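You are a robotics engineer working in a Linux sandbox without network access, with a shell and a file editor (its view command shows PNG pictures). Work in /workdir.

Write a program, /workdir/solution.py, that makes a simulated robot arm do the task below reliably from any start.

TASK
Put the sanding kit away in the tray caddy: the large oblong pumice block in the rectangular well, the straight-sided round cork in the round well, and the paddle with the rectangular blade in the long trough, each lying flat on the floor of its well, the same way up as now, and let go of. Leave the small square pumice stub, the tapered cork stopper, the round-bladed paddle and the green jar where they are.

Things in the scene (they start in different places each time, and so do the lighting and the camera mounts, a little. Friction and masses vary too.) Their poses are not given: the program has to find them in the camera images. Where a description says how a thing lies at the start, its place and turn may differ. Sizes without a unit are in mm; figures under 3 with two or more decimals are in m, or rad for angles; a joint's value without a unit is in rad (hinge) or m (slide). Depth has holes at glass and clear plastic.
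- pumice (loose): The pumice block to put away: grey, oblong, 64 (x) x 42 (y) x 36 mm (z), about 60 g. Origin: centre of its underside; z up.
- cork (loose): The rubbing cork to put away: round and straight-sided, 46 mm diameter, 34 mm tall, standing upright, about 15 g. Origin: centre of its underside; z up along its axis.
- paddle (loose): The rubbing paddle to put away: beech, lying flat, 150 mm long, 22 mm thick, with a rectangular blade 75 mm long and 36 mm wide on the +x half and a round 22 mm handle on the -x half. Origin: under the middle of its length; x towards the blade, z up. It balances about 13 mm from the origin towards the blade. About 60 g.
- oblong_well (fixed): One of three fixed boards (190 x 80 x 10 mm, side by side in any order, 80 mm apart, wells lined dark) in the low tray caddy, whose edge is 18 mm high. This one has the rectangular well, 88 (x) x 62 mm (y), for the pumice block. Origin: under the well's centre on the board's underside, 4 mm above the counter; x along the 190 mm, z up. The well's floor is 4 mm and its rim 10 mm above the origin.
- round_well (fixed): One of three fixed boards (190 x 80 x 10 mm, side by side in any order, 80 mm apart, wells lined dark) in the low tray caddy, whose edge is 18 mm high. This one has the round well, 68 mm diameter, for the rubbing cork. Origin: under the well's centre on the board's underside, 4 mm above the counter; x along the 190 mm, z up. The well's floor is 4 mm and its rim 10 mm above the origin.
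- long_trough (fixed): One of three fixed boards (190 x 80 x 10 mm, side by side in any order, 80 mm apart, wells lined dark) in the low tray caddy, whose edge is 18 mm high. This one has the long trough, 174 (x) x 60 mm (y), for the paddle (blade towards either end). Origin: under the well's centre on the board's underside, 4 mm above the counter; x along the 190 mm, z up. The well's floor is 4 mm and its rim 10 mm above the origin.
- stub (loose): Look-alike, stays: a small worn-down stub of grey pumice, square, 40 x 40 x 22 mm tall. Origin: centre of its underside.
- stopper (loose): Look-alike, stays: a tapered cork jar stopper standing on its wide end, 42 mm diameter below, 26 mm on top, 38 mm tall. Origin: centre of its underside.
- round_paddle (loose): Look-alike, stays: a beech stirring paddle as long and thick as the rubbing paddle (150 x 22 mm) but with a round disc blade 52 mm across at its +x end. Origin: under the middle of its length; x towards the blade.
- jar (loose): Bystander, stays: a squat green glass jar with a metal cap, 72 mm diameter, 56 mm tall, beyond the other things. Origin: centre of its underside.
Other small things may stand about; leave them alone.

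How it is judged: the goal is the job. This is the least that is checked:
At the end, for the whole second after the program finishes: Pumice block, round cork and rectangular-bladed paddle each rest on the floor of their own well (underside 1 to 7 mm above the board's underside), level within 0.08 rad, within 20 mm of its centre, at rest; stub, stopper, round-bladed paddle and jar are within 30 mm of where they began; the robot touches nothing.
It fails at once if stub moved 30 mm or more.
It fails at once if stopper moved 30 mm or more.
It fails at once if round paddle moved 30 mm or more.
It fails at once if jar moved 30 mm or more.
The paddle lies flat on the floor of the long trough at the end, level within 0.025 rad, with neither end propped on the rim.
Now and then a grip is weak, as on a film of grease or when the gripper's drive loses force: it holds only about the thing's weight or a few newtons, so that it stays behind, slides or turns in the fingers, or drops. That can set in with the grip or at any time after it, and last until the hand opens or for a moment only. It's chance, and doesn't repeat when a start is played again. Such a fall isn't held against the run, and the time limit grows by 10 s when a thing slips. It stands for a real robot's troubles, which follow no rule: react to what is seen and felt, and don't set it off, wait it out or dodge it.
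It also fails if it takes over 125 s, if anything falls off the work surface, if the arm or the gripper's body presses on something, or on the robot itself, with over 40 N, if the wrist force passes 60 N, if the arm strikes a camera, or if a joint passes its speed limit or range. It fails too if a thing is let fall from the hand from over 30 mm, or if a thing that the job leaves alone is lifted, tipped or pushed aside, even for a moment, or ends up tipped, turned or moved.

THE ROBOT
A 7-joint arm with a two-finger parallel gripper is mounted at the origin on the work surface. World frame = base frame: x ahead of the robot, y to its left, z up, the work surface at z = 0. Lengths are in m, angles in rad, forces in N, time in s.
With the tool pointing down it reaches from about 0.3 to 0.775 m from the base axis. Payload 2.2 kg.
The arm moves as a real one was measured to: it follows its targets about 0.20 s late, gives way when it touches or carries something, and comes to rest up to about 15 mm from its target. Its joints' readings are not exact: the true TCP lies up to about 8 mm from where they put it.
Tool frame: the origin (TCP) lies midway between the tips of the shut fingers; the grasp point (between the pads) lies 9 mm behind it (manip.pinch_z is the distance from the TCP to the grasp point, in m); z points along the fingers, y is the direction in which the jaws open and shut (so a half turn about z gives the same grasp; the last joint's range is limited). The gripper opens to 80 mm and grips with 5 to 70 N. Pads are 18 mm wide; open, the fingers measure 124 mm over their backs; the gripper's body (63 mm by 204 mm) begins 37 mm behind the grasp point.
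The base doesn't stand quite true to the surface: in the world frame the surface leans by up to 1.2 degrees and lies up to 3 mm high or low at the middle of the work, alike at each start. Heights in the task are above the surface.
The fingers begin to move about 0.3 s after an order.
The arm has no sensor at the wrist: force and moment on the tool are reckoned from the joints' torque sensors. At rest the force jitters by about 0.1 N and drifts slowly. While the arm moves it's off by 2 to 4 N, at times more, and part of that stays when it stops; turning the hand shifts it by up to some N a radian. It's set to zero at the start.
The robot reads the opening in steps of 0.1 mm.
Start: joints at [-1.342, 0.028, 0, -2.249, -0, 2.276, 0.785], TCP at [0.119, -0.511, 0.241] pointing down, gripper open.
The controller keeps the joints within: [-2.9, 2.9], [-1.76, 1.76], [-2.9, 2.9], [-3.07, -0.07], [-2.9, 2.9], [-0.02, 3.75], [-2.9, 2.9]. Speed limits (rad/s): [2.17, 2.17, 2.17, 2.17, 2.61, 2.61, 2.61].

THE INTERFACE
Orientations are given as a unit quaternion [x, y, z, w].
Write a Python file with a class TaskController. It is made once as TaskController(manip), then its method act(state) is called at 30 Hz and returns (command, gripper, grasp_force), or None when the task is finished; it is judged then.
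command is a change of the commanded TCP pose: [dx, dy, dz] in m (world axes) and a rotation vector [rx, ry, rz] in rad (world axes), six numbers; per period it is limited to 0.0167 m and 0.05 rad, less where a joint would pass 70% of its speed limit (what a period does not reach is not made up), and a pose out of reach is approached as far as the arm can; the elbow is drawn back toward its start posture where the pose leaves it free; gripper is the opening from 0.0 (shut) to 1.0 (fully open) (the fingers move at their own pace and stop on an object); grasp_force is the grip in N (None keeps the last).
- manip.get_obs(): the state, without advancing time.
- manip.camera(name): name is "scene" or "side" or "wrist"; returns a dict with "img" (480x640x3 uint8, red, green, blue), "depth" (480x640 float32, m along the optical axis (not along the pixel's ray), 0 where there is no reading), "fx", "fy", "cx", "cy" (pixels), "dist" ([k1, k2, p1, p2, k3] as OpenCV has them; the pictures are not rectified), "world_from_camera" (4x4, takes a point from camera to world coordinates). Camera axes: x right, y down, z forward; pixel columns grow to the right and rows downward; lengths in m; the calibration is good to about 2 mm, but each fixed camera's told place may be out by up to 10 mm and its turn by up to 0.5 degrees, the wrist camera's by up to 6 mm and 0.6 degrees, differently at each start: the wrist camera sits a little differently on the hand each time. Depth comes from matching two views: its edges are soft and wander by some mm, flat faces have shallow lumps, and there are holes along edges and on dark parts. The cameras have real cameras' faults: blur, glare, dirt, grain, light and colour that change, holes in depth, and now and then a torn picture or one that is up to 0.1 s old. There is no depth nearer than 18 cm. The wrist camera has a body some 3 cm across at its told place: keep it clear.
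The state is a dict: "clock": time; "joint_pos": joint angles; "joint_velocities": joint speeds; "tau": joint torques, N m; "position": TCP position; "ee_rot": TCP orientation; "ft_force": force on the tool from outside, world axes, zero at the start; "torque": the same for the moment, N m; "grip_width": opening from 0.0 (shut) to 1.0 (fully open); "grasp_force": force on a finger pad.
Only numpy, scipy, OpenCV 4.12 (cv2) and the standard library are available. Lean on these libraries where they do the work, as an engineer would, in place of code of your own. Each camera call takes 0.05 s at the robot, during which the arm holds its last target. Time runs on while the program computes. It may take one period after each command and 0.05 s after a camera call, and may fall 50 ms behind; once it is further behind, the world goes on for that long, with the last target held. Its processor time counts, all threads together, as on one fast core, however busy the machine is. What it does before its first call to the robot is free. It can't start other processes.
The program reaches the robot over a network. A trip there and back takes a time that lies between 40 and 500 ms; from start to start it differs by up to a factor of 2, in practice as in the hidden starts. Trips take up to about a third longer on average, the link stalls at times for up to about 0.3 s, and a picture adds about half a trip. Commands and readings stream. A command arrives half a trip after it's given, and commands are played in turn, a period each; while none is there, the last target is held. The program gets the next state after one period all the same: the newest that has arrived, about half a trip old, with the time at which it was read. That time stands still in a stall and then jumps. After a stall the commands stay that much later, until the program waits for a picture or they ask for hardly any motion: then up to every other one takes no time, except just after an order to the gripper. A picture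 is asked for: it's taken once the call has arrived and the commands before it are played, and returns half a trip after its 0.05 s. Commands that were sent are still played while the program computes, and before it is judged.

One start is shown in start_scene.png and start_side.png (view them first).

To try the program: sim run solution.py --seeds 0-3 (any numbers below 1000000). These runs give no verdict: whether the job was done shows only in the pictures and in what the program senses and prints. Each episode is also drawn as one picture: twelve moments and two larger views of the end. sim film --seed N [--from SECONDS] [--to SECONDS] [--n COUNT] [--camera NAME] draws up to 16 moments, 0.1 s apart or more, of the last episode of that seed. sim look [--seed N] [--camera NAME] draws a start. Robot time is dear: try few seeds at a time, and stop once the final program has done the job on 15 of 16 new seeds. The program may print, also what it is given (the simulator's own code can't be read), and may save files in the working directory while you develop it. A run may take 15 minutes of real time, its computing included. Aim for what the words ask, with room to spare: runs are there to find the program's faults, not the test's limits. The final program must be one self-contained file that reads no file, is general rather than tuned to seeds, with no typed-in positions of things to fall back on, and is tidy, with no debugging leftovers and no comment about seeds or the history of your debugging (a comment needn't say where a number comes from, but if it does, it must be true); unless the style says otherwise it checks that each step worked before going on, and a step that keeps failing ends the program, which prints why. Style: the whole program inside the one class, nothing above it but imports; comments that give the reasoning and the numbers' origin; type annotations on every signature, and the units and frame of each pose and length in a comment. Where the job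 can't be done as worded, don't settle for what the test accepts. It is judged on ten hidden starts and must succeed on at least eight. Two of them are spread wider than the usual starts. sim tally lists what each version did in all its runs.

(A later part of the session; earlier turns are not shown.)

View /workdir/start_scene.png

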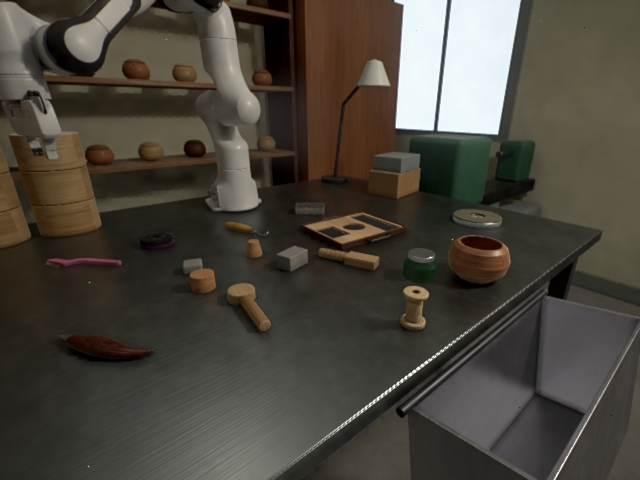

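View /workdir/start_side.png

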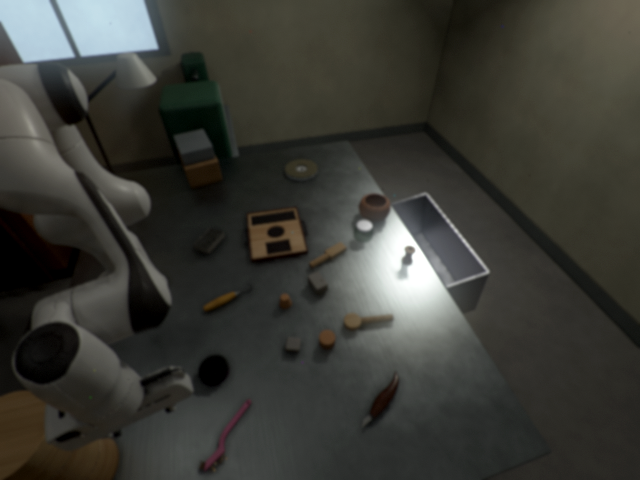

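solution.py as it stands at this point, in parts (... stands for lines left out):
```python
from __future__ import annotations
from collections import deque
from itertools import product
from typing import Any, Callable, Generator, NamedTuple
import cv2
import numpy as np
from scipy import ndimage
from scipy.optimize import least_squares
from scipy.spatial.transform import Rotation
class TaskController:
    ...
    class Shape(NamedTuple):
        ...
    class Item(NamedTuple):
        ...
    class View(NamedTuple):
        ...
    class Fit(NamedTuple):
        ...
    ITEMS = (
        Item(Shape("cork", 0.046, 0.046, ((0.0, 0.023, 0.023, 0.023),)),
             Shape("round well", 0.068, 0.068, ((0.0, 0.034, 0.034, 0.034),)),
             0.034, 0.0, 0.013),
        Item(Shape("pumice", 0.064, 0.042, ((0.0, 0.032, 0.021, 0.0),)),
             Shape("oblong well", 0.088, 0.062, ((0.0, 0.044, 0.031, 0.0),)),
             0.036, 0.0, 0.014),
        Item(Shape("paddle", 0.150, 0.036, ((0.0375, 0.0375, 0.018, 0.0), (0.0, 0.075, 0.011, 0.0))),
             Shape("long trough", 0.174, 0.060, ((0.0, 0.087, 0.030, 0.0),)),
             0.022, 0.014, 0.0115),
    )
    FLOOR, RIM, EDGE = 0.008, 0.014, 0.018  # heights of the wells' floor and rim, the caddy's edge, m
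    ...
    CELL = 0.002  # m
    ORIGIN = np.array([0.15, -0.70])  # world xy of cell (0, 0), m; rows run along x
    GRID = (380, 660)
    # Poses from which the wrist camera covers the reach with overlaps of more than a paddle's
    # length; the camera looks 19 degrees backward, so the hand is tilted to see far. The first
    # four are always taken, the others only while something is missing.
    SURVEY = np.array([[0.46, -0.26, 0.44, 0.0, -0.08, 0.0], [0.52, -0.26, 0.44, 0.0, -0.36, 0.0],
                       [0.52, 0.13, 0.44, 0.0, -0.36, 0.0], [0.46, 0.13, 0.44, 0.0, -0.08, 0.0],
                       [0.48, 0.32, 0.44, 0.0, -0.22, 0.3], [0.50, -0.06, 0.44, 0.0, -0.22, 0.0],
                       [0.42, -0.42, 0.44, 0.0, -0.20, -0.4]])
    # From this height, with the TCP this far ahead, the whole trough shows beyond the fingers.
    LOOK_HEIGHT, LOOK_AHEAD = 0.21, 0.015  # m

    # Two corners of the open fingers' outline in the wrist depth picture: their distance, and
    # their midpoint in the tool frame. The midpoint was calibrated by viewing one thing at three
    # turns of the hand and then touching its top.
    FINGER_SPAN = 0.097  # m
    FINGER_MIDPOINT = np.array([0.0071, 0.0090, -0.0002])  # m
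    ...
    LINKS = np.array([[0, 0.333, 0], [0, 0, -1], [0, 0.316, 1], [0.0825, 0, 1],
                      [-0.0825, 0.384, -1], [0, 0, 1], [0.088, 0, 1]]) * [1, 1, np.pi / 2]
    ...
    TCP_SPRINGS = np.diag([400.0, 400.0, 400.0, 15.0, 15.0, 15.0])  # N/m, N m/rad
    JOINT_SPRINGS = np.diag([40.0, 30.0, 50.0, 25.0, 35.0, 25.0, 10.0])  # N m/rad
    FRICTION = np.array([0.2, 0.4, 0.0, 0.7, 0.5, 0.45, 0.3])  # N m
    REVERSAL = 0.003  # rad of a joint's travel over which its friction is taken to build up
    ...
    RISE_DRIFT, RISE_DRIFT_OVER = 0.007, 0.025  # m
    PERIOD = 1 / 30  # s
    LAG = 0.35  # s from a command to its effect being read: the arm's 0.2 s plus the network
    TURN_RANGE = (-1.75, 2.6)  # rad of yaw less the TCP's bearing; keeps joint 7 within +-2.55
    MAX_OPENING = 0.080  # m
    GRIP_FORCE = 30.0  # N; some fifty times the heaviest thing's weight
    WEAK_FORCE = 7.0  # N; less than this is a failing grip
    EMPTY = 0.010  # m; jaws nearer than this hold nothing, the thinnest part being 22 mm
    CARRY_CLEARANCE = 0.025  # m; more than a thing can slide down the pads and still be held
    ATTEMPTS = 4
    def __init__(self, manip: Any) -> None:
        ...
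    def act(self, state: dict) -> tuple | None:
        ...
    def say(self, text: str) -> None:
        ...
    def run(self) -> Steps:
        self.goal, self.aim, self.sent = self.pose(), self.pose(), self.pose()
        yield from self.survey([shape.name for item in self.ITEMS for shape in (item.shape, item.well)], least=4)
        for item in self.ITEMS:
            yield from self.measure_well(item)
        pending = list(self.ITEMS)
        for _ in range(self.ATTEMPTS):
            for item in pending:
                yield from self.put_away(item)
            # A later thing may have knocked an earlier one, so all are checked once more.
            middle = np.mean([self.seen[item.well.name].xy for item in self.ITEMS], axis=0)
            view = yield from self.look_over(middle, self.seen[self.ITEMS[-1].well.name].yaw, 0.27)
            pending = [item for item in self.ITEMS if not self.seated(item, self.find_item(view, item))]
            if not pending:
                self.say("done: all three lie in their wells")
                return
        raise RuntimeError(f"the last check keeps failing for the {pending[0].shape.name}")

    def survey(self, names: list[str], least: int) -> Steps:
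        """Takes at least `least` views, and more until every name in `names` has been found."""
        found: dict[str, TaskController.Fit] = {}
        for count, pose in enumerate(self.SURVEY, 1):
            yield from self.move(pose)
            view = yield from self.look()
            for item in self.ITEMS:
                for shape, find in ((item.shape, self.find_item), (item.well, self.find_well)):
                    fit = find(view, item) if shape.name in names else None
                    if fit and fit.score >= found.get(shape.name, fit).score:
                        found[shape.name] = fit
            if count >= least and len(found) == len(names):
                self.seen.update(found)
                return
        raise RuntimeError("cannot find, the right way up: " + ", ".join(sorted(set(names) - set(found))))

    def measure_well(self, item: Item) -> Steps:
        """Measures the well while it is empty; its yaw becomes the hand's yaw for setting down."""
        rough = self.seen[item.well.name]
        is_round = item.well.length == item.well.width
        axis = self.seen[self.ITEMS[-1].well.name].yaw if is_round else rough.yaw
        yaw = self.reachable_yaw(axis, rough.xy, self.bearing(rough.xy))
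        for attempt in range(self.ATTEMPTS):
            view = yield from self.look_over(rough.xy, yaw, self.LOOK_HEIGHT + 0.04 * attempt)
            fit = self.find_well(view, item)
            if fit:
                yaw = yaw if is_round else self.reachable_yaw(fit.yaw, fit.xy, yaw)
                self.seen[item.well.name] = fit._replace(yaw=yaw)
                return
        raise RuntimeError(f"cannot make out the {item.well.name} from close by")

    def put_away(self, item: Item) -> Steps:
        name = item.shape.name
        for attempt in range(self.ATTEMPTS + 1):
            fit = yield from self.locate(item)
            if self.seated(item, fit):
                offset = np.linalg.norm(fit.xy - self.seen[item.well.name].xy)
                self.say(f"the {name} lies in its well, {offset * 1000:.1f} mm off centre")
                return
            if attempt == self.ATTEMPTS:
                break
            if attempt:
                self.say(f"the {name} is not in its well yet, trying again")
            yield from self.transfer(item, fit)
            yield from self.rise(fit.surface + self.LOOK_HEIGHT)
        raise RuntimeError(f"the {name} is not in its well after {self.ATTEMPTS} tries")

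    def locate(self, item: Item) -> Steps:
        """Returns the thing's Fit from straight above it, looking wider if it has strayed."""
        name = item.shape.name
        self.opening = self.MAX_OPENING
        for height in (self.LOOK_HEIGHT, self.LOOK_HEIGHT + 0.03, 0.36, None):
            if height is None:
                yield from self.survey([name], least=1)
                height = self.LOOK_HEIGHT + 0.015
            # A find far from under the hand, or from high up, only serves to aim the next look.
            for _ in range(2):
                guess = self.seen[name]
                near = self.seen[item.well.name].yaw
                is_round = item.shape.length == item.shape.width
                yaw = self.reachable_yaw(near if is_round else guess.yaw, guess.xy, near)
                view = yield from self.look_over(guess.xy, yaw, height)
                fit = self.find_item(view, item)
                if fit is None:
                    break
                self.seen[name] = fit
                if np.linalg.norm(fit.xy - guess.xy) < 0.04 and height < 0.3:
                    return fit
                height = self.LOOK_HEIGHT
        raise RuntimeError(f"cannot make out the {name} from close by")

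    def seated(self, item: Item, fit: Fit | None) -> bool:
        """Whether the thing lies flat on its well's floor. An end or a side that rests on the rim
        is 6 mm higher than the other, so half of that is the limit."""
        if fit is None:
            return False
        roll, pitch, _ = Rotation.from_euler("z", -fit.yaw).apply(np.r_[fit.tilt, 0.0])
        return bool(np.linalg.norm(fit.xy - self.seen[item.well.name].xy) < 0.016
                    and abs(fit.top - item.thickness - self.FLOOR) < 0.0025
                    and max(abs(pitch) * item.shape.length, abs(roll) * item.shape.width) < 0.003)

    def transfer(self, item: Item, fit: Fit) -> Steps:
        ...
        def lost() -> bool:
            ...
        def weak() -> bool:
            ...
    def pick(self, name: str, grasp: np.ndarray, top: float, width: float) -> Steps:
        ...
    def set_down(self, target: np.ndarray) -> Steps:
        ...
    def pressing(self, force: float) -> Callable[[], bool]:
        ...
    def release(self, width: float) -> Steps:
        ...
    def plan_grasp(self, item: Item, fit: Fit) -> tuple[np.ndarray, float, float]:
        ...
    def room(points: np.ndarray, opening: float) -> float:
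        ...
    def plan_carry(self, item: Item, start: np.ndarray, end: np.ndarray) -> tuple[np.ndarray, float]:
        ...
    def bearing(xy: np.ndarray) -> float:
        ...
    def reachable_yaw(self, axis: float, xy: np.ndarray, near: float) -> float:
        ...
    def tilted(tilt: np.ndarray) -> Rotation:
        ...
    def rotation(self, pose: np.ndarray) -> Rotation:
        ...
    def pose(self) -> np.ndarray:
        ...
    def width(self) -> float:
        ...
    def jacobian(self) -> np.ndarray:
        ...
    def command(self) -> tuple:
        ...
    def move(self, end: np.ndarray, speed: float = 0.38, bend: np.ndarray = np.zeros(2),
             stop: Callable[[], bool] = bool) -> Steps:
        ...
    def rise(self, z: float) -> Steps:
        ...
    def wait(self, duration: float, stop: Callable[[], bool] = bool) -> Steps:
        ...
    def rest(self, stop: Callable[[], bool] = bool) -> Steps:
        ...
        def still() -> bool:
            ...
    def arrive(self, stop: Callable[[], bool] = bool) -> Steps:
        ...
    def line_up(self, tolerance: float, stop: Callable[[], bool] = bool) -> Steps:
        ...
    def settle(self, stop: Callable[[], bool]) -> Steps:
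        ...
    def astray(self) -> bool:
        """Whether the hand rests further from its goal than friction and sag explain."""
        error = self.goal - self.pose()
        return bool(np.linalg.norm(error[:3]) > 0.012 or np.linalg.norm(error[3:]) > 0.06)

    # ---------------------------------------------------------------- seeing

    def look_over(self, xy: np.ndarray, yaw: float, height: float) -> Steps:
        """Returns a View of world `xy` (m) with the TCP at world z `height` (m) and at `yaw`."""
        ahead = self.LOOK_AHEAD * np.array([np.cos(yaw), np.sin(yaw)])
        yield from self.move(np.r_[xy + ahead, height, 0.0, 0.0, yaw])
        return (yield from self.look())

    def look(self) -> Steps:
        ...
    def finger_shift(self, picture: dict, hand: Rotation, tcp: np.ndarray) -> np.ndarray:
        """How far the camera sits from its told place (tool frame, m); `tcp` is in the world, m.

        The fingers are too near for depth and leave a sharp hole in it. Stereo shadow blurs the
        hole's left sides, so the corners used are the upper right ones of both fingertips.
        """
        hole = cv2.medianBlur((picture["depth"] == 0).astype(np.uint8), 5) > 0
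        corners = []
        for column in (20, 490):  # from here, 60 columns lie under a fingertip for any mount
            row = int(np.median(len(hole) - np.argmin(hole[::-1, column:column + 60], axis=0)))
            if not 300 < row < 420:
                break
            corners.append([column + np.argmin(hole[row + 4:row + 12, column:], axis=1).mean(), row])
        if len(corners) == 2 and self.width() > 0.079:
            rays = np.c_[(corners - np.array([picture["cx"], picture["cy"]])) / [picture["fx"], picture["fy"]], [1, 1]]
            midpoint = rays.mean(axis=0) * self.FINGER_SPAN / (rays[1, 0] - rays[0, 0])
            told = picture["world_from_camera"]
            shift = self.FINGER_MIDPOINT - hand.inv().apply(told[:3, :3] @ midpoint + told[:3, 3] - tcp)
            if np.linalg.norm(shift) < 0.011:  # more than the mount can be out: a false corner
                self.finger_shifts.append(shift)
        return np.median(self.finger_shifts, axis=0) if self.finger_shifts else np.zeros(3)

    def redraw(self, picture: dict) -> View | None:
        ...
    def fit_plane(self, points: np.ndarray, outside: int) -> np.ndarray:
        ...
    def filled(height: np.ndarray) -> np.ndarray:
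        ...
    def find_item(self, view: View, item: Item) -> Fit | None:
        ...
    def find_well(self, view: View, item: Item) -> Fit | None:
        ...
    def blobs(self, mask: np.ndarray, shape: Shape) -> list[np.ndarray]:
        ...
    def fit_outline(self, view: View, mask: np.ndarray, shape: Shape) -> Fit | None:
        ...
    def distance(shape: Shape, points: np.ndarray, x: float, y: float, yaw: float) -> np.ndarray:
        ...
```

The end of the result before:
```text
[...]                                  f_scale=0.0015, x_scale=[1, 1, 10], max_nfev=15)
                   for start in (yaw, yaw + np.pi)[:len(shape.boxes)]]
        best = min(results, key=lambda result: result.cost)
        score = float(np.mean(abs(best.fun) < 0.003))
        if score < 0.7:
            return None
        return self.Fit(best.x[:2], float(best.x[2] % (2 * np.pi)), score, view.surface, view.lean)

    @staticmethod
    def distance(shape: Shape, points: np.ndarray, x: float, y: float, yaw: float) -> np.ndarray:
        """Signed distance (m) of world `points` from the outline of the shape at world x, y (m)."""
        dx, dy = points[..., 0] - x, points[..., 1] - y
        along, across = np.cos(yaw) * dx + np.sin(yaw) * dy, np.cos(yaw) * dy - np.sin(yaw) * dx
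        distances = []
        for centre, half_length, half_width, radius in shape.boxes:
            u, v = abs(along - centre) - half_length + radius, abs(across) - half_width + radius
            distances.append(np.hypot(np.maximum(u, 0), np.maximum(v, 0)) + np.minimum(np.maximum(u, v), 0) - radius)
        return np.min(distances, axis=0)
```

```bash
cd /workdir; python - <<'E'
s=open('/workdir/solution.py').read()
def rep(a,b,n=1):
    global s
    assert s.count(a)==n,(a,s.count(a))
    s=s.replace(a,b)
def cut(a,b,new):
    global s
    i=s.index(a); j=s.index(b,i); s=s[:i]+new+s[j:]
cut("        pending = list(self.ITEMS)","    def survey(",'''        for item in self.ITEMS:
            yield from self.put_away(item)
        # A later thing may have knocked an earlier one, so all are checked once more, from high
        # enough to see the whole caddy.
        middle = np.mean([self.seen[item.well.name].xy for item in self.ITEMS], axis=0)
        view = yield from self.look_over(middle, self.seen[self.ITEMS[-1].well.name].yaw, self.LOOK_Z + 0.06)
        for item in self.ITEMS:
            if not self.seated(item, self.find_item(view, item)):
                yield from self.put_away(item)
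        self.say("done: all three lie in their wells")

''')
rep("fit.surface + self.LOOK_HEIGHT","self.LOOK_Z")
s=s.replace("LOOK_HEIGHT","LOOK_Z")
rep("# From this height, with","# From this world z, with")
i=s.index("    def locate(");j=s.index("    def seated(")
s=s[:i]+s[i:j].replace("height","z")+s[j:]
i=s.index("    def look_over(");j=s.index("    def look(")
s=s[:i]+s[i:j].replace("world z `height` (m) and at `yaw`","world `z` (m) and `yaw` (rad)").replace("height","z")+s[j:]
rep("# from here, 60 columns lie under a fingertip for any mount","# 60 columns from here cross a finger's hole, however the camera sits")
rep('''    def put_away(self, item: Item) -> Steps:
''','''    def put_away(self, item: Item) -> Steps:
        """Looks at the thing and moves it, over and again, until it is seen in its well."""
''')
rep("        for z in (self.LOOK_Z, self.LOOK_Z + 0.03, 0.36, None):\n","        # The TCP's world z, m: a second try shifts any glare, a third sees wider, the last surveys.\n        for z in (self.LOOK_Z, self.LOOK_Z + 0.03, 0.36, None):\n")
open('/workdir/solution.py','w').write(s)
E
sed -n '/def transfer/,/def reachable_yaw/p' solution.py; awk 'length>120' solution.py; sim run solution.py --seeds 100-107
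```

```text
    def transfer(self, item: Item, fit: Fit) -> Steps:
        """One try at moving the thing. It ends with an empty hand, free to rise straight up."""
        name, well = item.shape.name, self.seen[item.well.name]
        tilt = np.linalg.norm(fit.tilt)
        outline = self.distance(item.shape, self.cells, *fit.xy, fit.yaw)
        self.terrain[outline < 0.006 + tilt * item.thickness] = 0.0  # it is no obstacle to itself
        grasp, self.opening, width = self.plan_grasp(item, fit)
        if not (yield from self.pick(name, grasp, fit.surface + fit.top, width)):
            return
        self.handled.add(name)
        held = self.width()

        # The hand's pose that brings the thing's centre to where it will be in the well.
        centre = np.r_[fit.xy, fit.surface + fit.top] - self.tilted(fit.tilt).apply([0, 0, item.thickness / 2])
        now = self.pose()
        in_hand = self.rotation(np.r_[np.zeros(5), now[5]]).inv().apply(centre - now[:3])  # tool, m
        in_hand[1] = 0.0  # the jaws have centred it
        crosswise = width > item.shape.width
        yaw = self.reachable_yaw(well.yaw + crosswise * np.pi / 2, well.xy, well.yaw)
        target = np.r_[well.xy, well.surface + self.FLOOR + item.thickness / 2, well.lean, yaw]
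        target[:3] -= self.rotation(np.r_[np.zeros(5), yaw]).apply(in_hand)

        bend, height = self.plan_carry(item, grasp[:2], target[:2])
        droop = tilt * item.shape.length / 2  # of the low end of a thing picked up askew, m
        z = max(fit.surface, well.surface) + height + droop + item.thickness / 2 + in_hand[2]
        lifted = np.r_[grasp[:2], max(z, grasp[2] + 0.015), grasp[3:]]
        above = np.r_[target[:2], z, target[3:]]

        def lost() -> bool:
            return self.width() < held - 0.004

        def weak() -> bool:
            return lost() or self.state["grasp_force"] < self.WEAK_FORCE

        trim = self.trim.copy()
        yield from self.move(lifted, speed=0.10, stop=weak)
        if weak():
            # Still over the spot it came from: better to put it back and grip again than to travel.
            self.say(f"the grip on the {name} gave way in the lift")
            yield from self.wait(0.5)
            if self.width() > self.EMPTY:
                self.trim = trim
                yield from self.set_down(grasp)
                yield from self.release(width)
            return
        yield from self.move(above, speed=0.28, bend=bend, stop=lost)
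        yield from self.line_up(0.007, stop=lost)
        if lost():
            # The jaws closed in here. Either the thing is gone, or it has shifted and is still
            # held by a narrower part: then it has to be set down before the hand may open.
            self.seen[name] = fit._replace(xy=self.pose()[:2], yaw=self.goal[5] + crosswise * np.pi / 2)
            yield from self.wait(0.5)
            if self.width() < self.EMPTY:
                self.say(f"the {name} slipped out of the fingers")
                return
            self.say(f"the {name} shifted in the fingers")
            yield from self.move(above, speed=0.2)
            yield from self.line_up(0.007)
        # The fine aim is taken just over the caddy's edge, with the joints already on their way down.
        self.seen[name] = well
        yield from self.move(target + [0, 0, 0.013 + droop, 0, 0, 0], speed=0.10)
        touching = self.pressing(5.0)
        yield from self.line_up(0.005, stop=touching)
        if self.width() < self.EMPTY:
            self.say(f"the {name} slipped out over its well")
            return
        if self.pose()[2] - self.goal[2] > 0.015 and not touching():
            raise RuntimeError(f"the hand cannot get the {name} down to the {item.well.name}")
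        yield from self.set_down(target)
        yield from self.release(width)

    def pick(self, name: str, grasp: np.ndarray, top: float, width: float) -> Steps:
        """Grips at the pose `grasp` a thing `width` m wide whose top is at world z `top`, m.
        Returns whether it is held firmly; if not, the hand is left open."""
        around = np.linalg.norm(self.cells - grasp[:2], axis=-1) < 0.075
        hover = max(top, self.seen[name].surface + self.terrain[around].max()) + 0.02
        yield from self.move(np.r_[grasp[:2], hover, grasp[3:]])
        if not (yield from self.line_up(min(0.007, (self.opening - width) / 2 - 0.002))):
            self.say(f"the hand does not come to rest over the {name}")
            return False
        blocked = self.pressing(8.0)
        yield from self.move(grasp, speed=0.08, stop=blocked)
        if not (yield from self.settle(stop=blocked)):
            self.say(f"the fingers do not get down beside the {name}")
            return False
        self.opening = 0.0
        yield from self.wait(1.5, stop=lambda: self.state["grasp_force"] > 0.7 * self.GRIP_FORCE)
        yield from self.wait(0.15)
        if abs(self.width() - width) < 0.005 and self.state["grasp_force"] > self.WEAK_FORCE:
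            return True
        self.say(f"poor grip on the {name}: {self.width() * 1000:.1f} mm, {self.state['grasp_force']:.1f} N")
        yield from self.release(width)
        return False

    def set_down(self, target: np.ndarray) -> Steps:
        """Lowers the thing to the pose `target` until it is felt to stand.

        The arm yields about 1 mm to 0.65 N, so pressing on for the time of the lag is harmless.
        """
        touching = self.pressing(3.5)
        yield from self.move(target, speed=0.035, stop=self.pressing(8.0))
        yield from self.wait(self.LAG, stop=touching)
        yield from self.move(self.goal - [0, 0, 0.010, 0, 0, 0], speed=0.02,
                             stop=lambda: touching() or self.pose()[2] < target[2] - 0.001)
        # Held up well short of the target, the hand would spring down as it lets go.
        self.goal[2] = max(self.goal[2], self.pose()[2] - 0.006)

    def pressing(self, force: float) -> Callable[[], bool]:
        """A test for `force` N more push from below than now; the reading itself drifts by 2 to 4 N."""
        rest = self.state["ft_force"][2]
        return lambda: self.state["ft_force"][2] - rest > force

    def release(self, width: float) -> Steps:
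        """Opens just 6 mm a side around a thing `width` m wide, to stay clear of its neighbours."""
        self.opening = min(max(width, self.width()) + 0.012, self.MAX_OPENING)
        yield from self.wait(2.0, stop=lambda: self.width() > self.opening - 0.002)
        if self.width() < self.opening - 0.004:
            raise RuntimeError("the gripper does not open")

    # ---------------------------------------------------------------- planning

    def plan_grasp(self, item: Item, fit: Fit) -> tuple[np.ndarray, float, float]:
        """Returns the grasp with most room: its pose, the opening and the width gripped (m).

        The hand stays upright even for a thing that leans on the caddy after a fall: tilting it
        near the base would stretch the wrist straight, and the thing drops flat in its well.
        """
        shape, near = item.shape, self.seen[item.well.name].yaw
        # Ways to grip: (yaw, width between the jaws, cost in m of room). Costs only break ties.
        if shape.length == shape.width:
            ways = [(near + turn, shape.width, 0.001 * abs(turn)) for turn in np.radians(np.arange(-90, 90, 15))]
        else:
            ways = [(fit.yaw, shape.width, 0.0)]
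            if shape.length + 0.012 < self.MAX_OPENING:
                ways.append((fit.yaw + np.pi / 2, shape.length, 0.004))
        shifts = (0.0, 0.01, 0.02) if item.grip_x else (0.0,)  # along the blade, m
        frame = self.tilted(fit.tilt) * Rotation.from_euler("z", fit.yaw)

        terrain = cv2.medianBlur(self.terrain, 3)
        standing = (terrain > 0.005) & (np.linalg.norm(self.cells - fit.xy, axis=-1) < 0.16)
        points = np.c_[self.cells[standing], terrain[standing]]
        best = None
        for (axis, width, cost), shift, up, gap in product(ways, shifts, (0.0, 0.004), (0.012, 0.006)):
            depth = item.thickness - item.grip_height - up
            tcp = np.r_[fit.xy, fit.top] + frame.apply([item.grip_x + shift, 0.0, -depth])
            yaw = self.reachable_yaw(axis, fit.xy, near)
            overhang = depth * abs(fit.tilt @ [np.cos(yaw), np.sin(yaw)])  # of a leaning top, toward a jaw
            opening = min(width + 2 * (gap + overhang), self.MAX_OPENING)
            room = self.room(self.rotation(np.r_[tcp, 0, 0, yaw]).inv().apply(points - tcp), opening)
            merit = min(room, 0.007) - cost - 0.2 * shift - 0.5 * up + 0.3 * gap
            if best is None or merit > best[0]:
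                best = merit, room, np.r_[tcp[:2], tcp[2] + fit.surface, fit.lean, yaw], opening, width
        if best[1] <= 0.0:
            raise RuntimeError(f"no room for the fingers around the {shape.name}")
        return best[2:]

    @staticmethod
    def room(points: np.ndarray, opening: float) -> float:
        """Least distance (m) from the hand, `opening` m open, to `points` (tool frame, m)."""
        jaw = opening / 2
        # Each part as (centre x, centre |y|, half size x, half size y, z of its lower end), m:
        # fingertip, finger, gripper body, camera.
        parts = np.array([[0.0, jaw + 0.008, 0.010, 0.008, 0.0], [0.0, jaw + 0.011, 0.013, 0.011, -0.012],
                          [0.0, 0.0, 0.032, 0.102, -0.046], [0.07, 0.0, 0.02, 0.02, -0.07]])
        x, y, z = points.T[:, :, None]
        apart = np.stack([abs(x - parts[:, 0]) - parts[:, 2], abs(abs(y) - parts[:, 1]) - parts[:, 3],
                          z - parts[:, 4]])
        return float(np.linalg.norm(np.maximum(apart, 0.0), axis=0).min(initial=1.0))

    def plan_carry(self, item: Item, start: np.ndarray, end: np.ndarray) -> tuple[np.ndarray, float]:
        """Picks an arc from `start` to `end` (world xy, m) that leads round other things where it
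        can, so that the load travels low and would fall on nothing.
        Returns the arc's bend (see move) and the height for the load's underside, m."""
        block = 4  # cells; 8 mm is fine enough for a route
        coarse = cv2.dilate(cv2.medianBlur(self.terrain, 3), np.ones((block + 1,) * 2))[::block, ::block]
        # The load or the backs of the fingers, whichever reach further, and 12 mm for errors.
        radius = max(item.shape.length / 2 + item.grip_x, item.shape.width / 2 + 0.022) + 0.012
        size = 2 * round(radius / (block * self.CELL)) + 1
        swept = cv2.dilate(coarse, cv2.getStructuringElement(cv2.MORPH_ELLIPSE, (size, size)))
        s = np.linspace(0.0, 1.0, 50)[:, None]
        chord = end - start
        best = None
        for along, aside in product((0.0, -0.2, 0.2), np.linspace(-0.45, 0.45, 13)):
            bend = along * chord + aside * np.array([-chord[1], chord[0]])
            path = start + s * chord + 4 * s * (1 - s) * bend
            reach = np.linalg.norm(path, axis=1)
            if reach.min() < min(0.34, *reach[[0, -1]]) or reach.max() > max(0.70, *reach[[0, -1]]):
                continue
            under = ndimage.map_coordinates(swept, ((path - self.ORIGIN) / (block * self.CELL)).T, order=0)
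            steps = np.linalg.norm(np.diff(path, axis=0), axis=1)
            cost = steps.sum() + 4 * steps[under[1:] > self.EDGE + 0.003].sum() + 5 * under.max()
            if best is None or cost < best[0]:
                best = cost, bend, max(float(under.max()), self.EDGE) + self.CARRY_CLEARANCE
        if best is None:
            raise RuntimeError(f"no route within reach for the {item.shape.name}")
        return best[1:]

    @staticmethod
    def bearing(xy: np.ndarray) -> float:
        """Direction (rad) of the world point `xy` (m) from the base."""
        return float(np.arctan2(xy[1], xy[0]))

    def reachable_yaw(self, axis: float, xy: np.ndarray, near: float) -> float:
seed 100: ran (82.85 s, 1.41 s of it while the program computed)
  peaks (forces smoothed over 0.04 s; joint_speed as a share of its limit): {'wrist_N': 7.92, 'joint_speed': 0.43}
  printed:
    [ 20.2 s] the grip on the cork gave way in the lift
    [ 24.0 s] the cork is not in its well yet, trying again
    [ 27.9 s] the grip on the cork gave way in the lift
    [ 31.7 s] the cork is not in its well yet, trying again
    [ 45.6 s] the cork lies in its well, 2.6 mm off centre
    [ 62.0 s] the pumice lies in its well, 2.6 mm off centre
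    [ 79.7 s] the paddle lies in its well, 2.8 mm off centre
    [ 81.4 s] done: all three lie in their wells
seed 101: ran (71.2 s, 0.92 s of it while the program computed)
  peaks (forces smoothed over 0.04 s; joint_speed as a share of its limit): {'wrist_N': 7.72, 'joint_speed': 0.37}
  printed:
    [ 31.8 s] the cork lies in its well, 2.4 mm off centre
    [ 50.9 s] the pumice lies in its well, 3.1 mm off centre
    [ 68.2 s] the paddle lies in its well, 2.6 mm off centre
    [ 69.7 s] done: all three lie in their wells
seed 102: ran (68.97 s, 1.02 s of it while the program computed)
  peaks (forces smoothed over 0.04 s; joint_speed as a share of its limit): {'wrist_N': 6.98, 'joint_speed': 0.49}
  printed:
    [ 30.7 s] the cork lies in its well, 2.2 mm off centre
    [ 50.6 s] the pumice lies in its well, 2.4 mm off centre
    [ 66.1 s] the paddle lies in its well, 2.9 mm off centre
    [ 67.5 s] done: all three lie in their wells
seed 103: ran (70.78 s, 1.18 s of it while the program computed)
  peaks (forces smoothed over 0.04 s; joint_speed as a share of its limit): {'wrist_N': 7.93, 'joint_speed': 0.44}
  printed:
    [ 30.2 s] the cork lies in its well, 2.7 mm off centre
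    [ 48.8 s] the pumice lies in its well, 2.1 mm off centre
    [ 67.8 s] the paddle lies in its well, 1.4 mm off centre
    [ 69.3 s] done: all three lie in their wells
seed 104: ran (71.43 s, 1.13 s of it while the program computed)
  peaks (forces smoothed over 0.04 s; joint_speed as a share of its limit): {'wrist_N': 8.11, 'joint_speed': 0.46}
  printed:
    [ 31.4 s] the cork lies in its well, 2.8 mm off centre
    [ 51.4 s] the pumice lies in its well, 2.7 mm off centre
    [ 68.6 s] the paddle lies in its well, 2.7 mm off centre
    [ 69.9 s] done: all three lie in their wells
seed 105: ran (65.06 s, 1.23 s of it while the program computed)
  peaks (forces smoothed over 0.04 s; joint_speed as a share of its limit): {'wrist_N': 7.28, 'joint_speed': 0.49}
  printed:
    [ 28.9 s] the cork lies in its well, 3.6 mm off centre
    [ 46.0 s] the pumice lies in its well, 2.1 mm off centre
    [ 62.5 s] the paddle lies in its well, 1.3 mm off centre
    [ 63.6 s] done: all three lie in their wells
seed 106: ran (69.28 s, 1.32 s of it while the program computed)
  peaks (forces smoothed over 0.04 s; joint_speed as a share of its limit): {'wrist_N': 5.49, 'joint_speed': 0.47}
  printed:
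    [ 34.0 s] the cork lies in its well, 2.6 mm off centre
    [ 49.6 s] the pumice lies in its well, 2.4 mm off centre
    [ 66.2 s] the paddle lies in its well, 2.9 mm off centre
    [ 67.8 s] done: all three lie in their wells
seed 107: ran (65.39 s, 0.82 s of it while the program computed)
  peaks (forces smoothed over 0.04 s; joint_speed as a share of its limit): {'wrist_N': 7.72, 'joint_speed': 0.45}
  printed:
    [ 29.0 s] the cork lies in its well, 2.5 mm off centre
    [ 44.9 s] the pumice lies in its well, 1.8 mm off centre
    [ 62.5 s] the paddle lies in its well, 0.8 mm off centre
    [ 63.9 s] done: all three lie in their wells
seed 100 drawn, picture: /workdir/pics/film_26_100.png
seed 101 drawn, picture: /workdir/pics/film_26_101.png
seed 102 drawn, picture: /workdir/pics/film_26_102.png
seed 103 drawn, picture: /workdir/pics/film_26_103.png
seed 104 drawn, picture: /workdir/pics/film_26_104.png
seed 105 drawn, picture: /workdir/pics/film_26_105.png
seed 106 drawn, picture: /workdir/pics/film_26_106.png
seed 107 drawn, picture: /workdir/pics/film_26_107.png
8 run
```

```bash
cd /workdir; sim run solution.py --seeds 108-115 | grep -v drawn; sim film --seed 100 --camera scene --n 2; ls -t pics | head -3; python -c "
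import cv2,glob,os
f=max(glob.glob('pics/*'),key=os.path.getmtime);print(cv2.imread(f).shape)"
```

```text
seed 108: ran (67.05 s, 1.03 s of it while the program computed)
  peaks (forces smoothed over 0.04 s; joint_speed as a share of its limit): {'wrist_N': 6.65, 'joint_speed': 0.37}
  printed:
    [ 31.0 s] the cork lies in its well, 1.6 mm off centre
    [ 48.9 s] the pumice lies in its well, 3.7 mm off centre
    [ 63.9 s] the paddle lies in its well, 2.2 mm off centre
    [ 65.5 s] done: all three lie in their wells
seed 109: ran (71.56 s, 0.82 s of it while the program computed)
  peaks (forces smoothed over 0.04 s; joint_speed as a share of its limit): {'wrist_N': 5.5, 'joint_speed': 0.37}
  printed:
    [ 28.8 s] the cork lies in its well, 2.7 mm off centre
    [ 48.4 s] the pumice lies in its well, 3.0 mm off centre
    [ 68.6 s] the paddle lies in its well, 3.4 mm off centre
    [ 70.1 s] done: all three lie in their wells
seed 110: ran (69.38 s, 0.92 s of it while the program computed)
  peaks (forces smoothed over 0.04 s; joint_speed as a share of its limit): {'wrist_N': 6.0, 'joint_speed': 0.46}
  printed:
    [ 34.3 s] the cork lies in its well, 2.1 mm off centre
    [ 49.2 s] the pumice lies in its well, 1.4 mm off centre
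    [ 66.5 s] the paddle lies in its well, 2.6 mm off centre
    [ 67.9 s] done: all three lie in their wells
seed 111: ran (67.97 s, 0.89 s of it while the program computed)
  peaks (forces smoothed over 0.04 s; joint_speed as a share of its limit): {'wrist_N': 6.49, 'joint_speed': 0.43}
  printed:
    [ 28.4 s] the cork lies in its well, 2.4 mm off centre
    [ 47.7 s] the pumice lies in its well, 3.0 mm off centre
    [ 65.3 s] the paddle lies in its well, 2.5 mm off centre
    [ 66.5 s] done: all three lie in their wells
seed 112: ran (71.15 s, 0.73 s of it while the program computed)
  peaks (forces smoothed over 0.04 s; joint_speed as a share of its limit): {'wrist_N': 6.12, 'joint_speed': 0.48}
  printed:
    [ 30.0 s] the cork lies in its well, 2.9 mm off centre
    [ 49.9 s] the pumice lies in its well, 2.4 mm off centre
    [ 68.1 s] the paddle lies in its well, 2.4 mm off centre
    [ 69.7 s] done: all three lie in their wells
seed 113: ran (62.99 s, 0.97 s of it while the program computed)
  peaks (forces smoothed over 0.04 s; joint_speed as a share of its limit): {'wrist_N': 8.35, 'joint_speed': 0.48}
  printed:
    [ 28.9 s] the cork lies in its well, 1.6 mm off centre
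    [ 45.6 s] the pumice lies in its well, 0.9 mm off centre
    [ 60.3 s] the paddle lies in its well, 1.0 mm off centre
    [ 61.5 s] done: all three lie in their wells
seed 114: ran (69.45 s, 0.69 s of it while the program computed)
  peaks (forces smoothed over 0.04 s; joint_speed as a share of its limit): {'wrist_N': 6.89, 'joint_speed': 0.46}
  printed:
    [ 28.7 s] the cork lies in its well, 2.1 mm off centre
    [ 47.2 s] the pumice lies in its well, 2.0 mm off centre
    [ 66.4 s] the paddle lies in its well, 2.7 mm off centre
    [ 68.0 s] done: all three lie in their wells
seed 115: ran (70.09 s, 0.89 s of it while the program computed)
  peaks (forces smoothed over 0.04 s; joint_speed as a share of its limit): {'wrist_N': 6.75, 'joint_speed': 0.45}
  printed:
    [ 32.8 s] the cork lies in its well, 1.4 mm off centre
    [ 50.4 s] the pumice lies in its well, 1.3 mm off centre
    [ 67.0 s] the paddle lies in its well, 3.7 mm off centre
    [ 68.6 s] done: all three lie in their wells
8 run
picture: /workdir/pics/part_0_100.png
part_0_100.png
film_34_115.png
film_34_114.png
(450, 1200, 3)
```

```bash
cd /workdir; cat > chk.py <<'E'
import cv2,glob,subprocess,numpy as np
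E=[];D=[]
for s in range(100,116):
    f=cv2.imread(glob.glob(f'pics/film_*_{s}.png')[0]); e=cv2.resize(f[675:,:600],(400,300)); cv2.putText(e,str(s),(5,40),0,.8,(0,0,255),2); E.append(e)
    p=subprocess.run(f'sim film --seed {s} --camera scene --n 2',shell=True,capture_output=True,text=True).stdout.split()[-1]
    i=cv2.imread(p); a,b=[cv2.cvtColor(x,cv2.COLOR_BGR2GRAY)[160:400,20:520] for x in(i[:,:600],i[:,600:])]
    b=np.clip(b*(np.median(a)/np.median(b)),0,255).astype(np.uint8)
    d=cv2.convertScaleAbs(np.dstack([b,b,a]),alpha=110/np.median(a)); cv2.putText(d,str(s),(5,230),0,.8,(0,255,255),2); D.append(d)
g=lambda L,n:np.vstack([np.hstack(L[i:i+n]) for i in range(0,len(L),n)])
cv2.imwrite('a.png',g(E,4)); cv2.imwrite('b.png',cv2.resize(g(D[:8],2),None,fx=1.5,fy=1.5)); cv2.imwrite('c.png',cv2.resize(g(D[8:],2),None,fx=1.5,fy=1.5))
E
python chk.py; sim tally
```

View /workdir/a.png

View /workdir/b.png

View /workdir/c.png

```text
version 1, probe.py: 1 runs, on seeds 0; peak wrist force 1 N, highest fall 0 mm, largest shift of a thing to be left alone 0 mm
version 2, probe2.py: 3 runs, on seeds 1-3; peak wrist force 10 N, highest fall 0 mm, largest shift of a thing to be left alone 0 mm
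version 3, dev.py: 2 runs, on seeds 0-1; peak wrist force 7 N, highest fall 2 mm, largest shift of a thing to be left alone 0 mm
version 4, dev.py: 3 runs, on seeds 2-4; peak wrist force 6 N, highest fall 3 mm, largest shift of a thing to be left alone 0 mm
version 5, dev.py: 4 runs, on seeds 5-8; peak wrist force 9 N, highest fall 0 mm, largest shift of a thing to be left alone 0 mm
version 6, dev_inj.py: 2 runs, on seeds 9-10; peak wrist force 8 N, highest fall 31 mm, largest shift of a thing to be left alone 0 mm
version 7, dev_p.py: 1 runs, on seeds 2; peak wrist force 2 N, highest fall 0 mm, largest shift of a thing to be left alone 0 mm
version 8, dev_inj.py: 2 runs, on seeds 10-11; peak wrist force 8 N, highest fall 50 mm, largest shift of a thing to be left alone 0 mm
version 9, solution.py as it stands: 16 runs, on seeds 100-115; peak wrist force 8 N, highest fall 0 mm, largest shift of a thing to be left alone 0 mm
```

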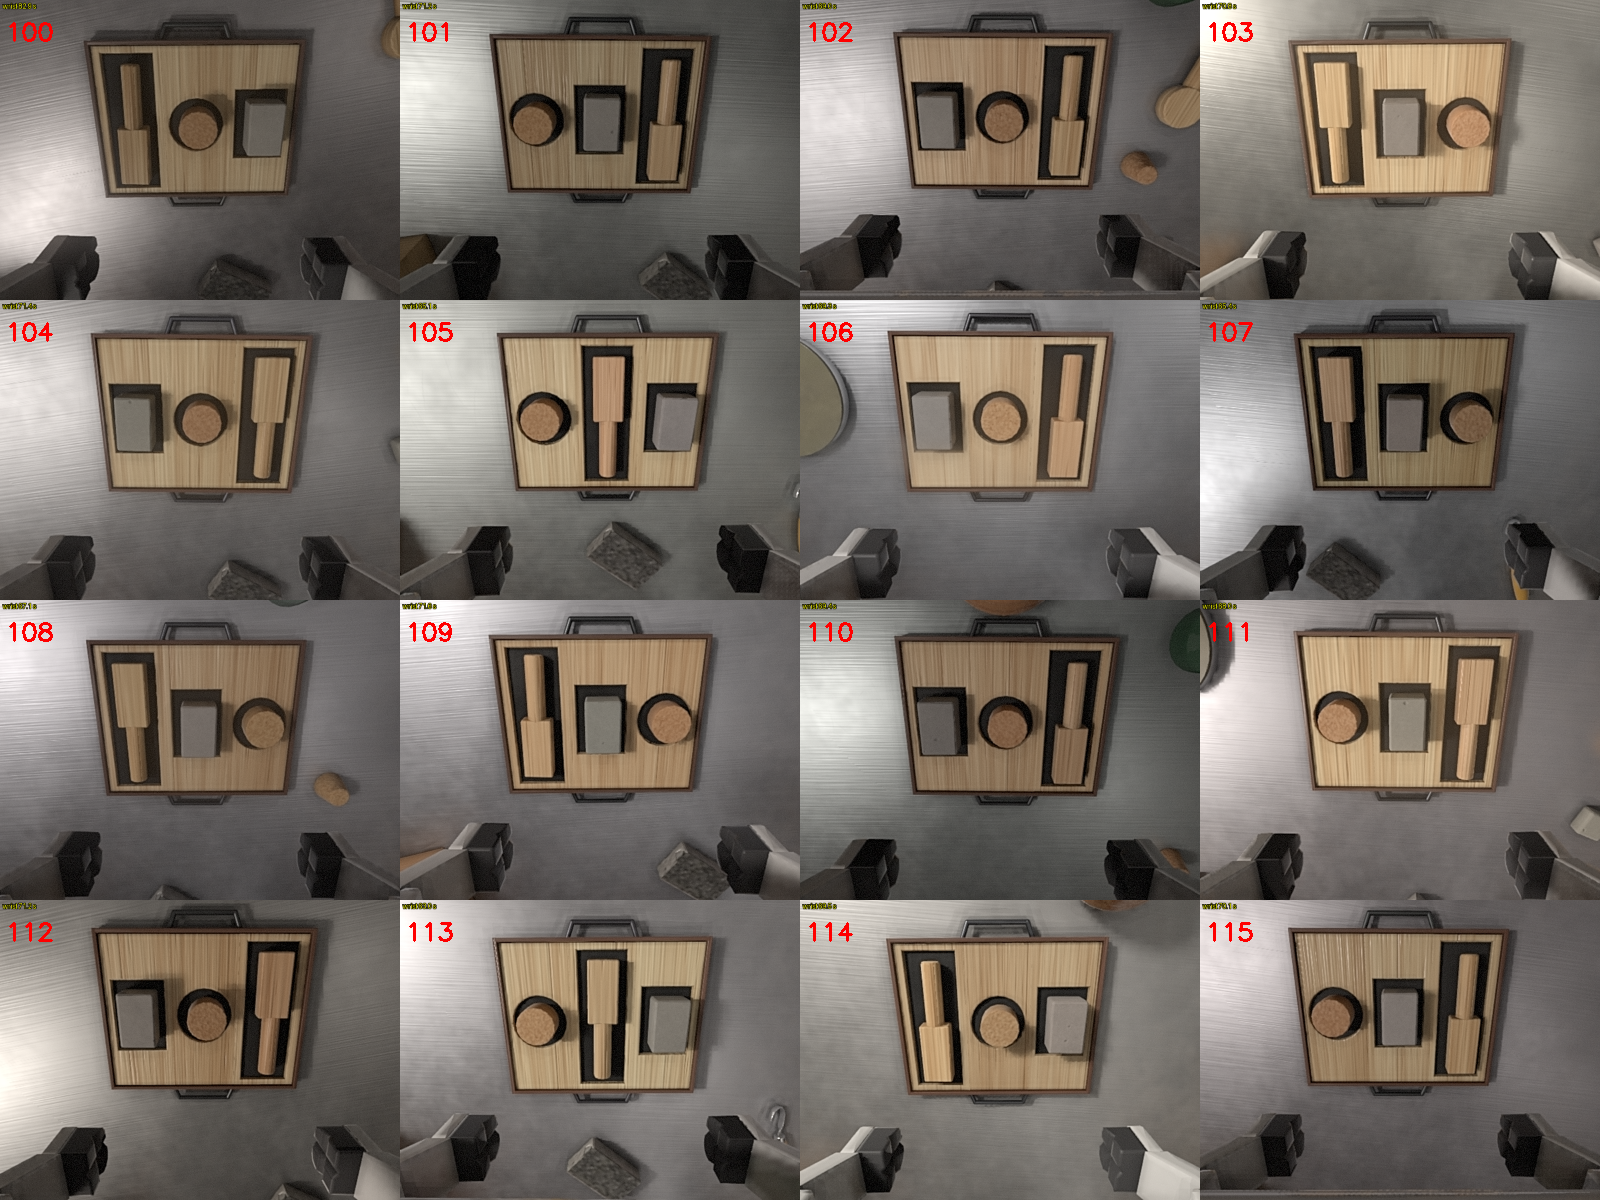

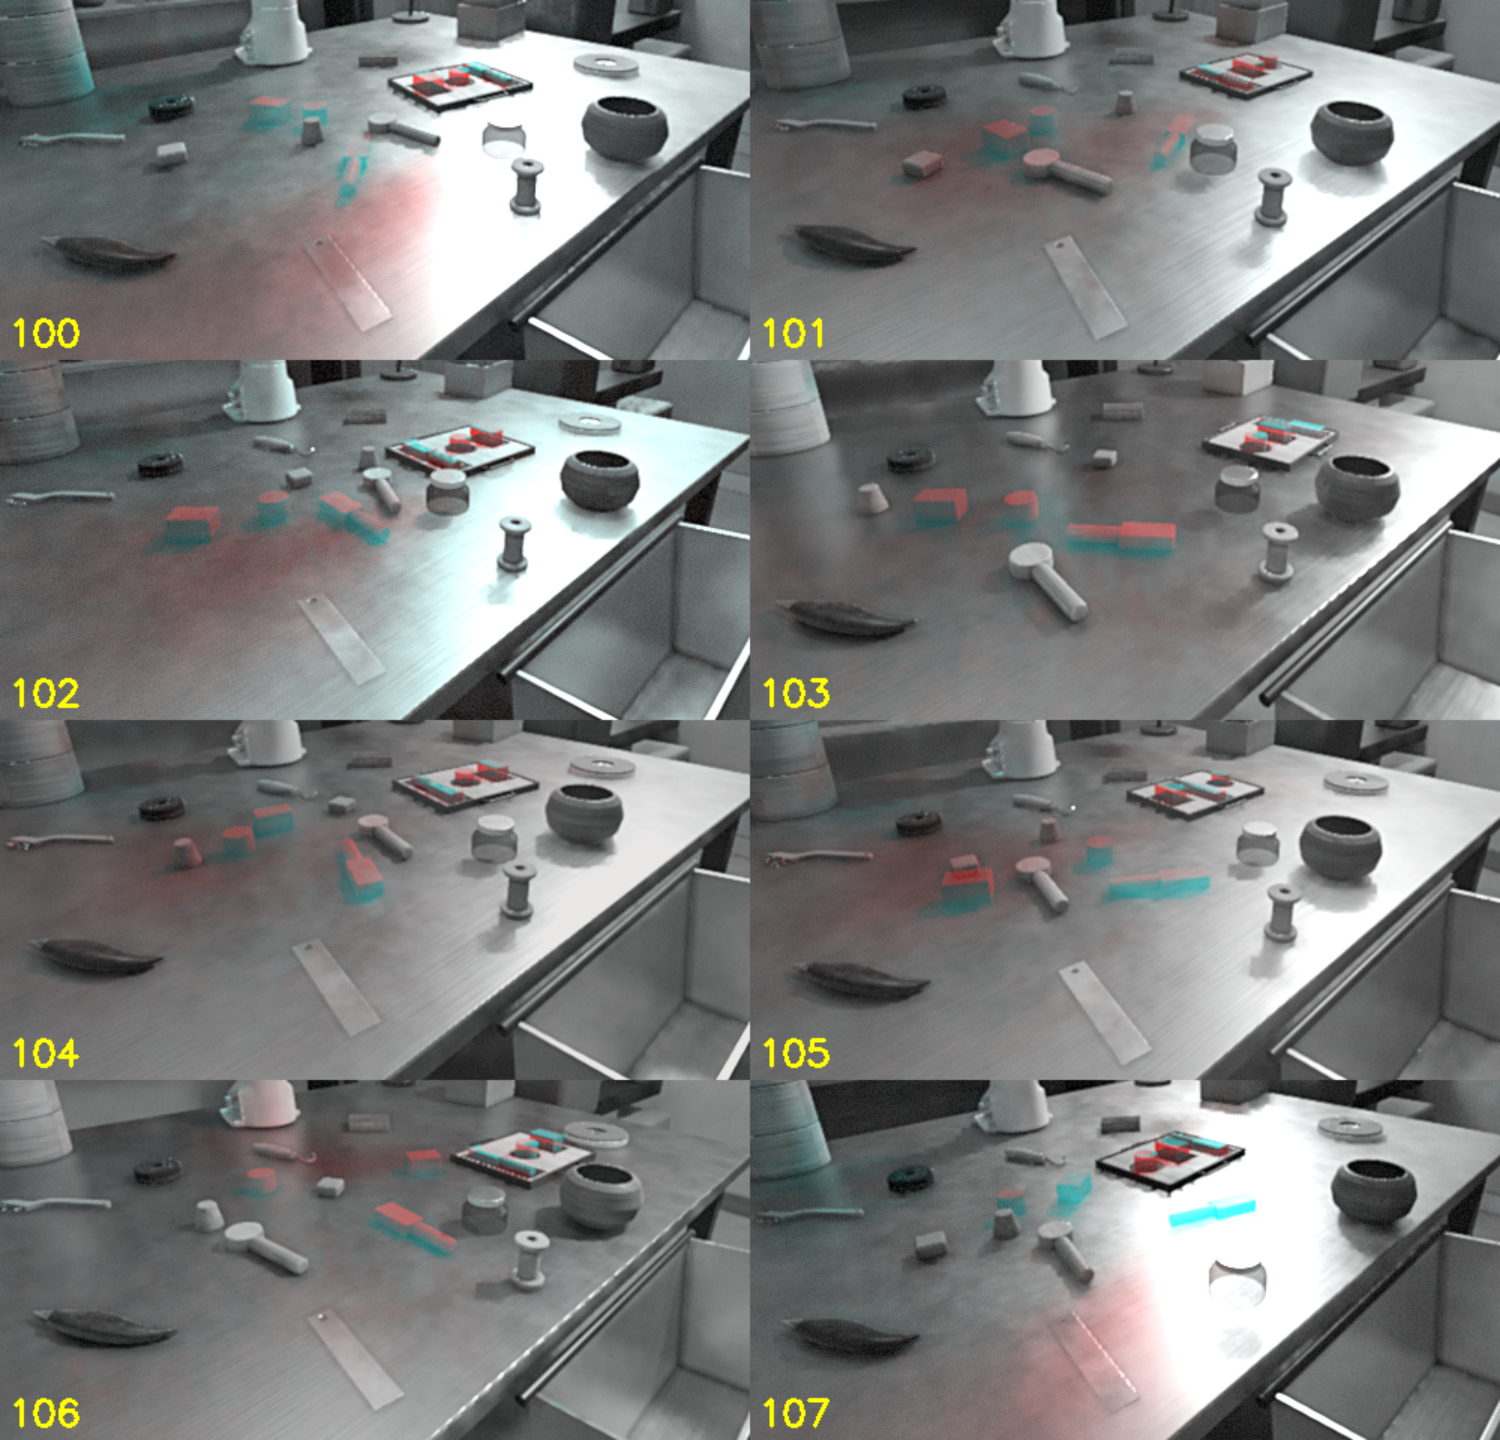

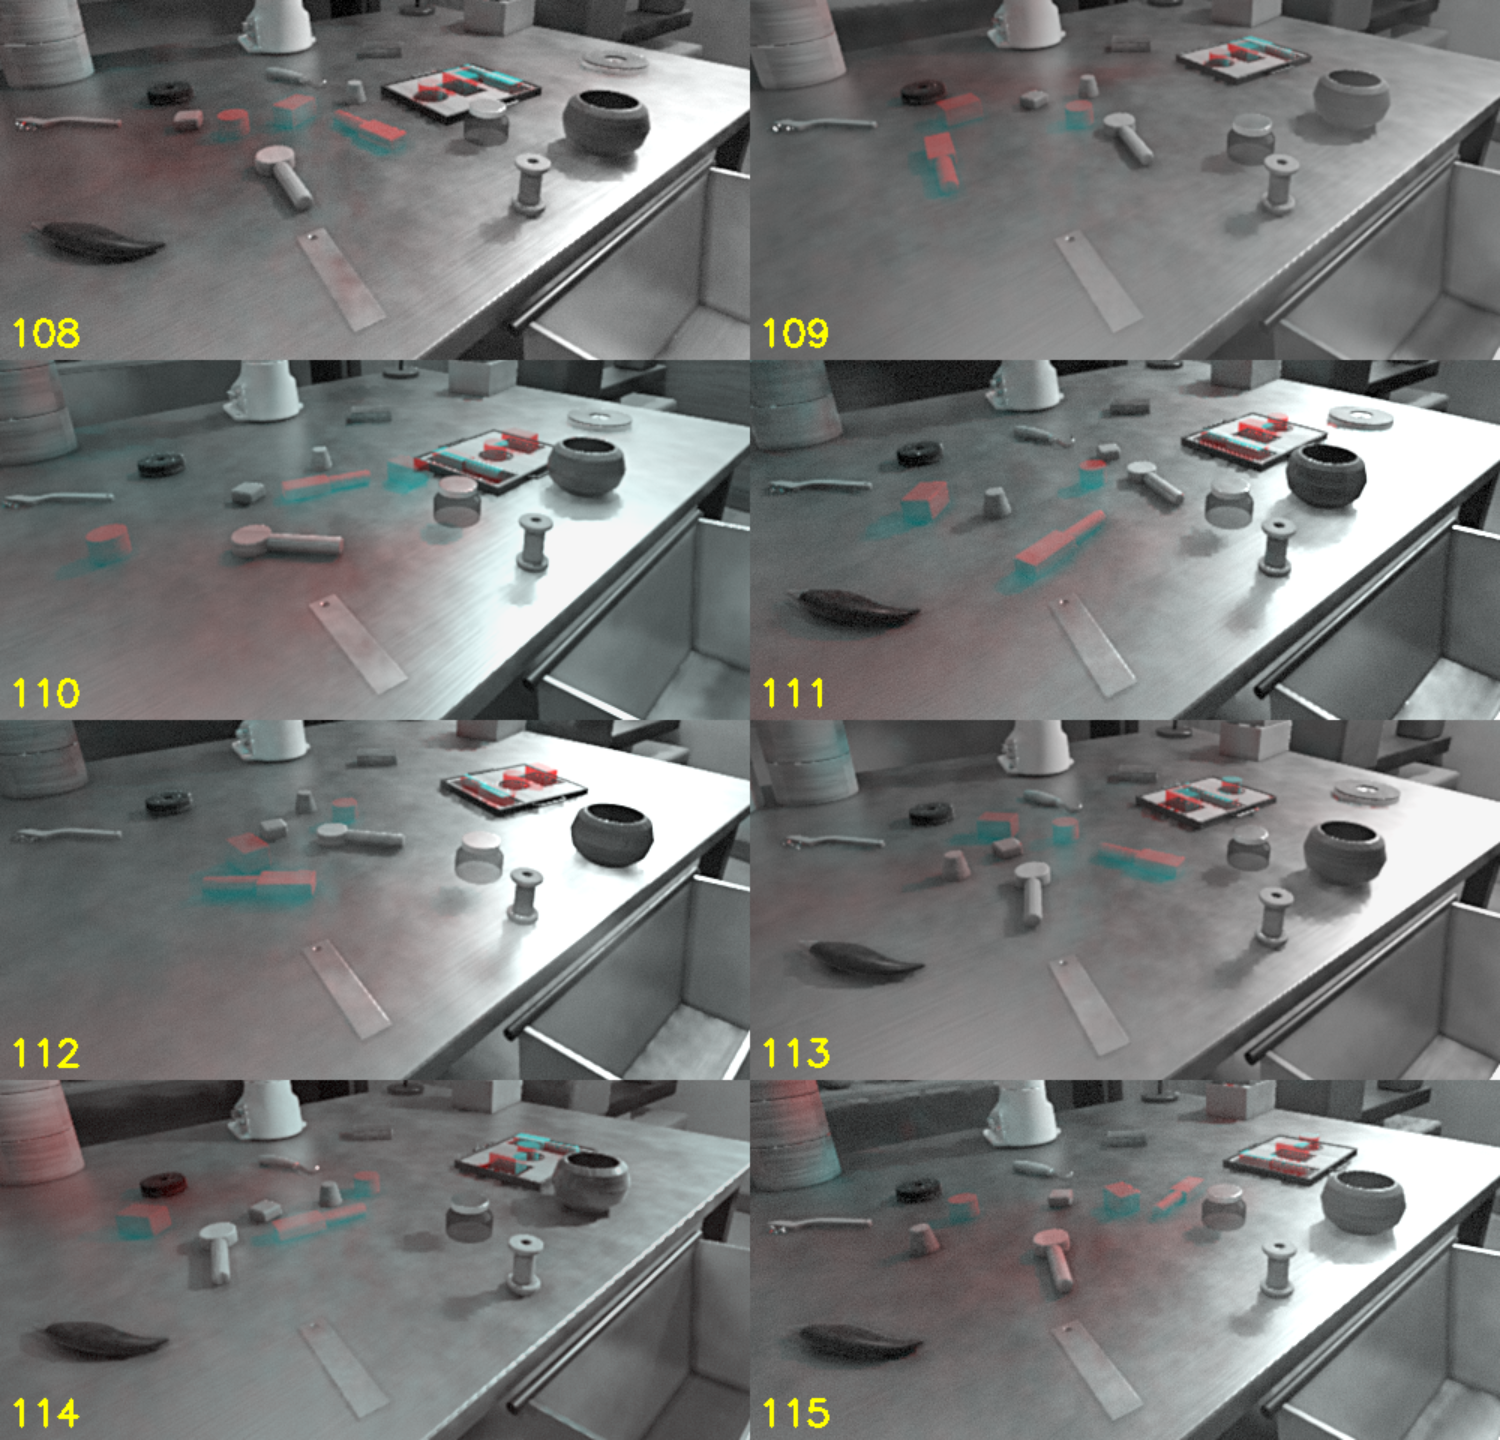

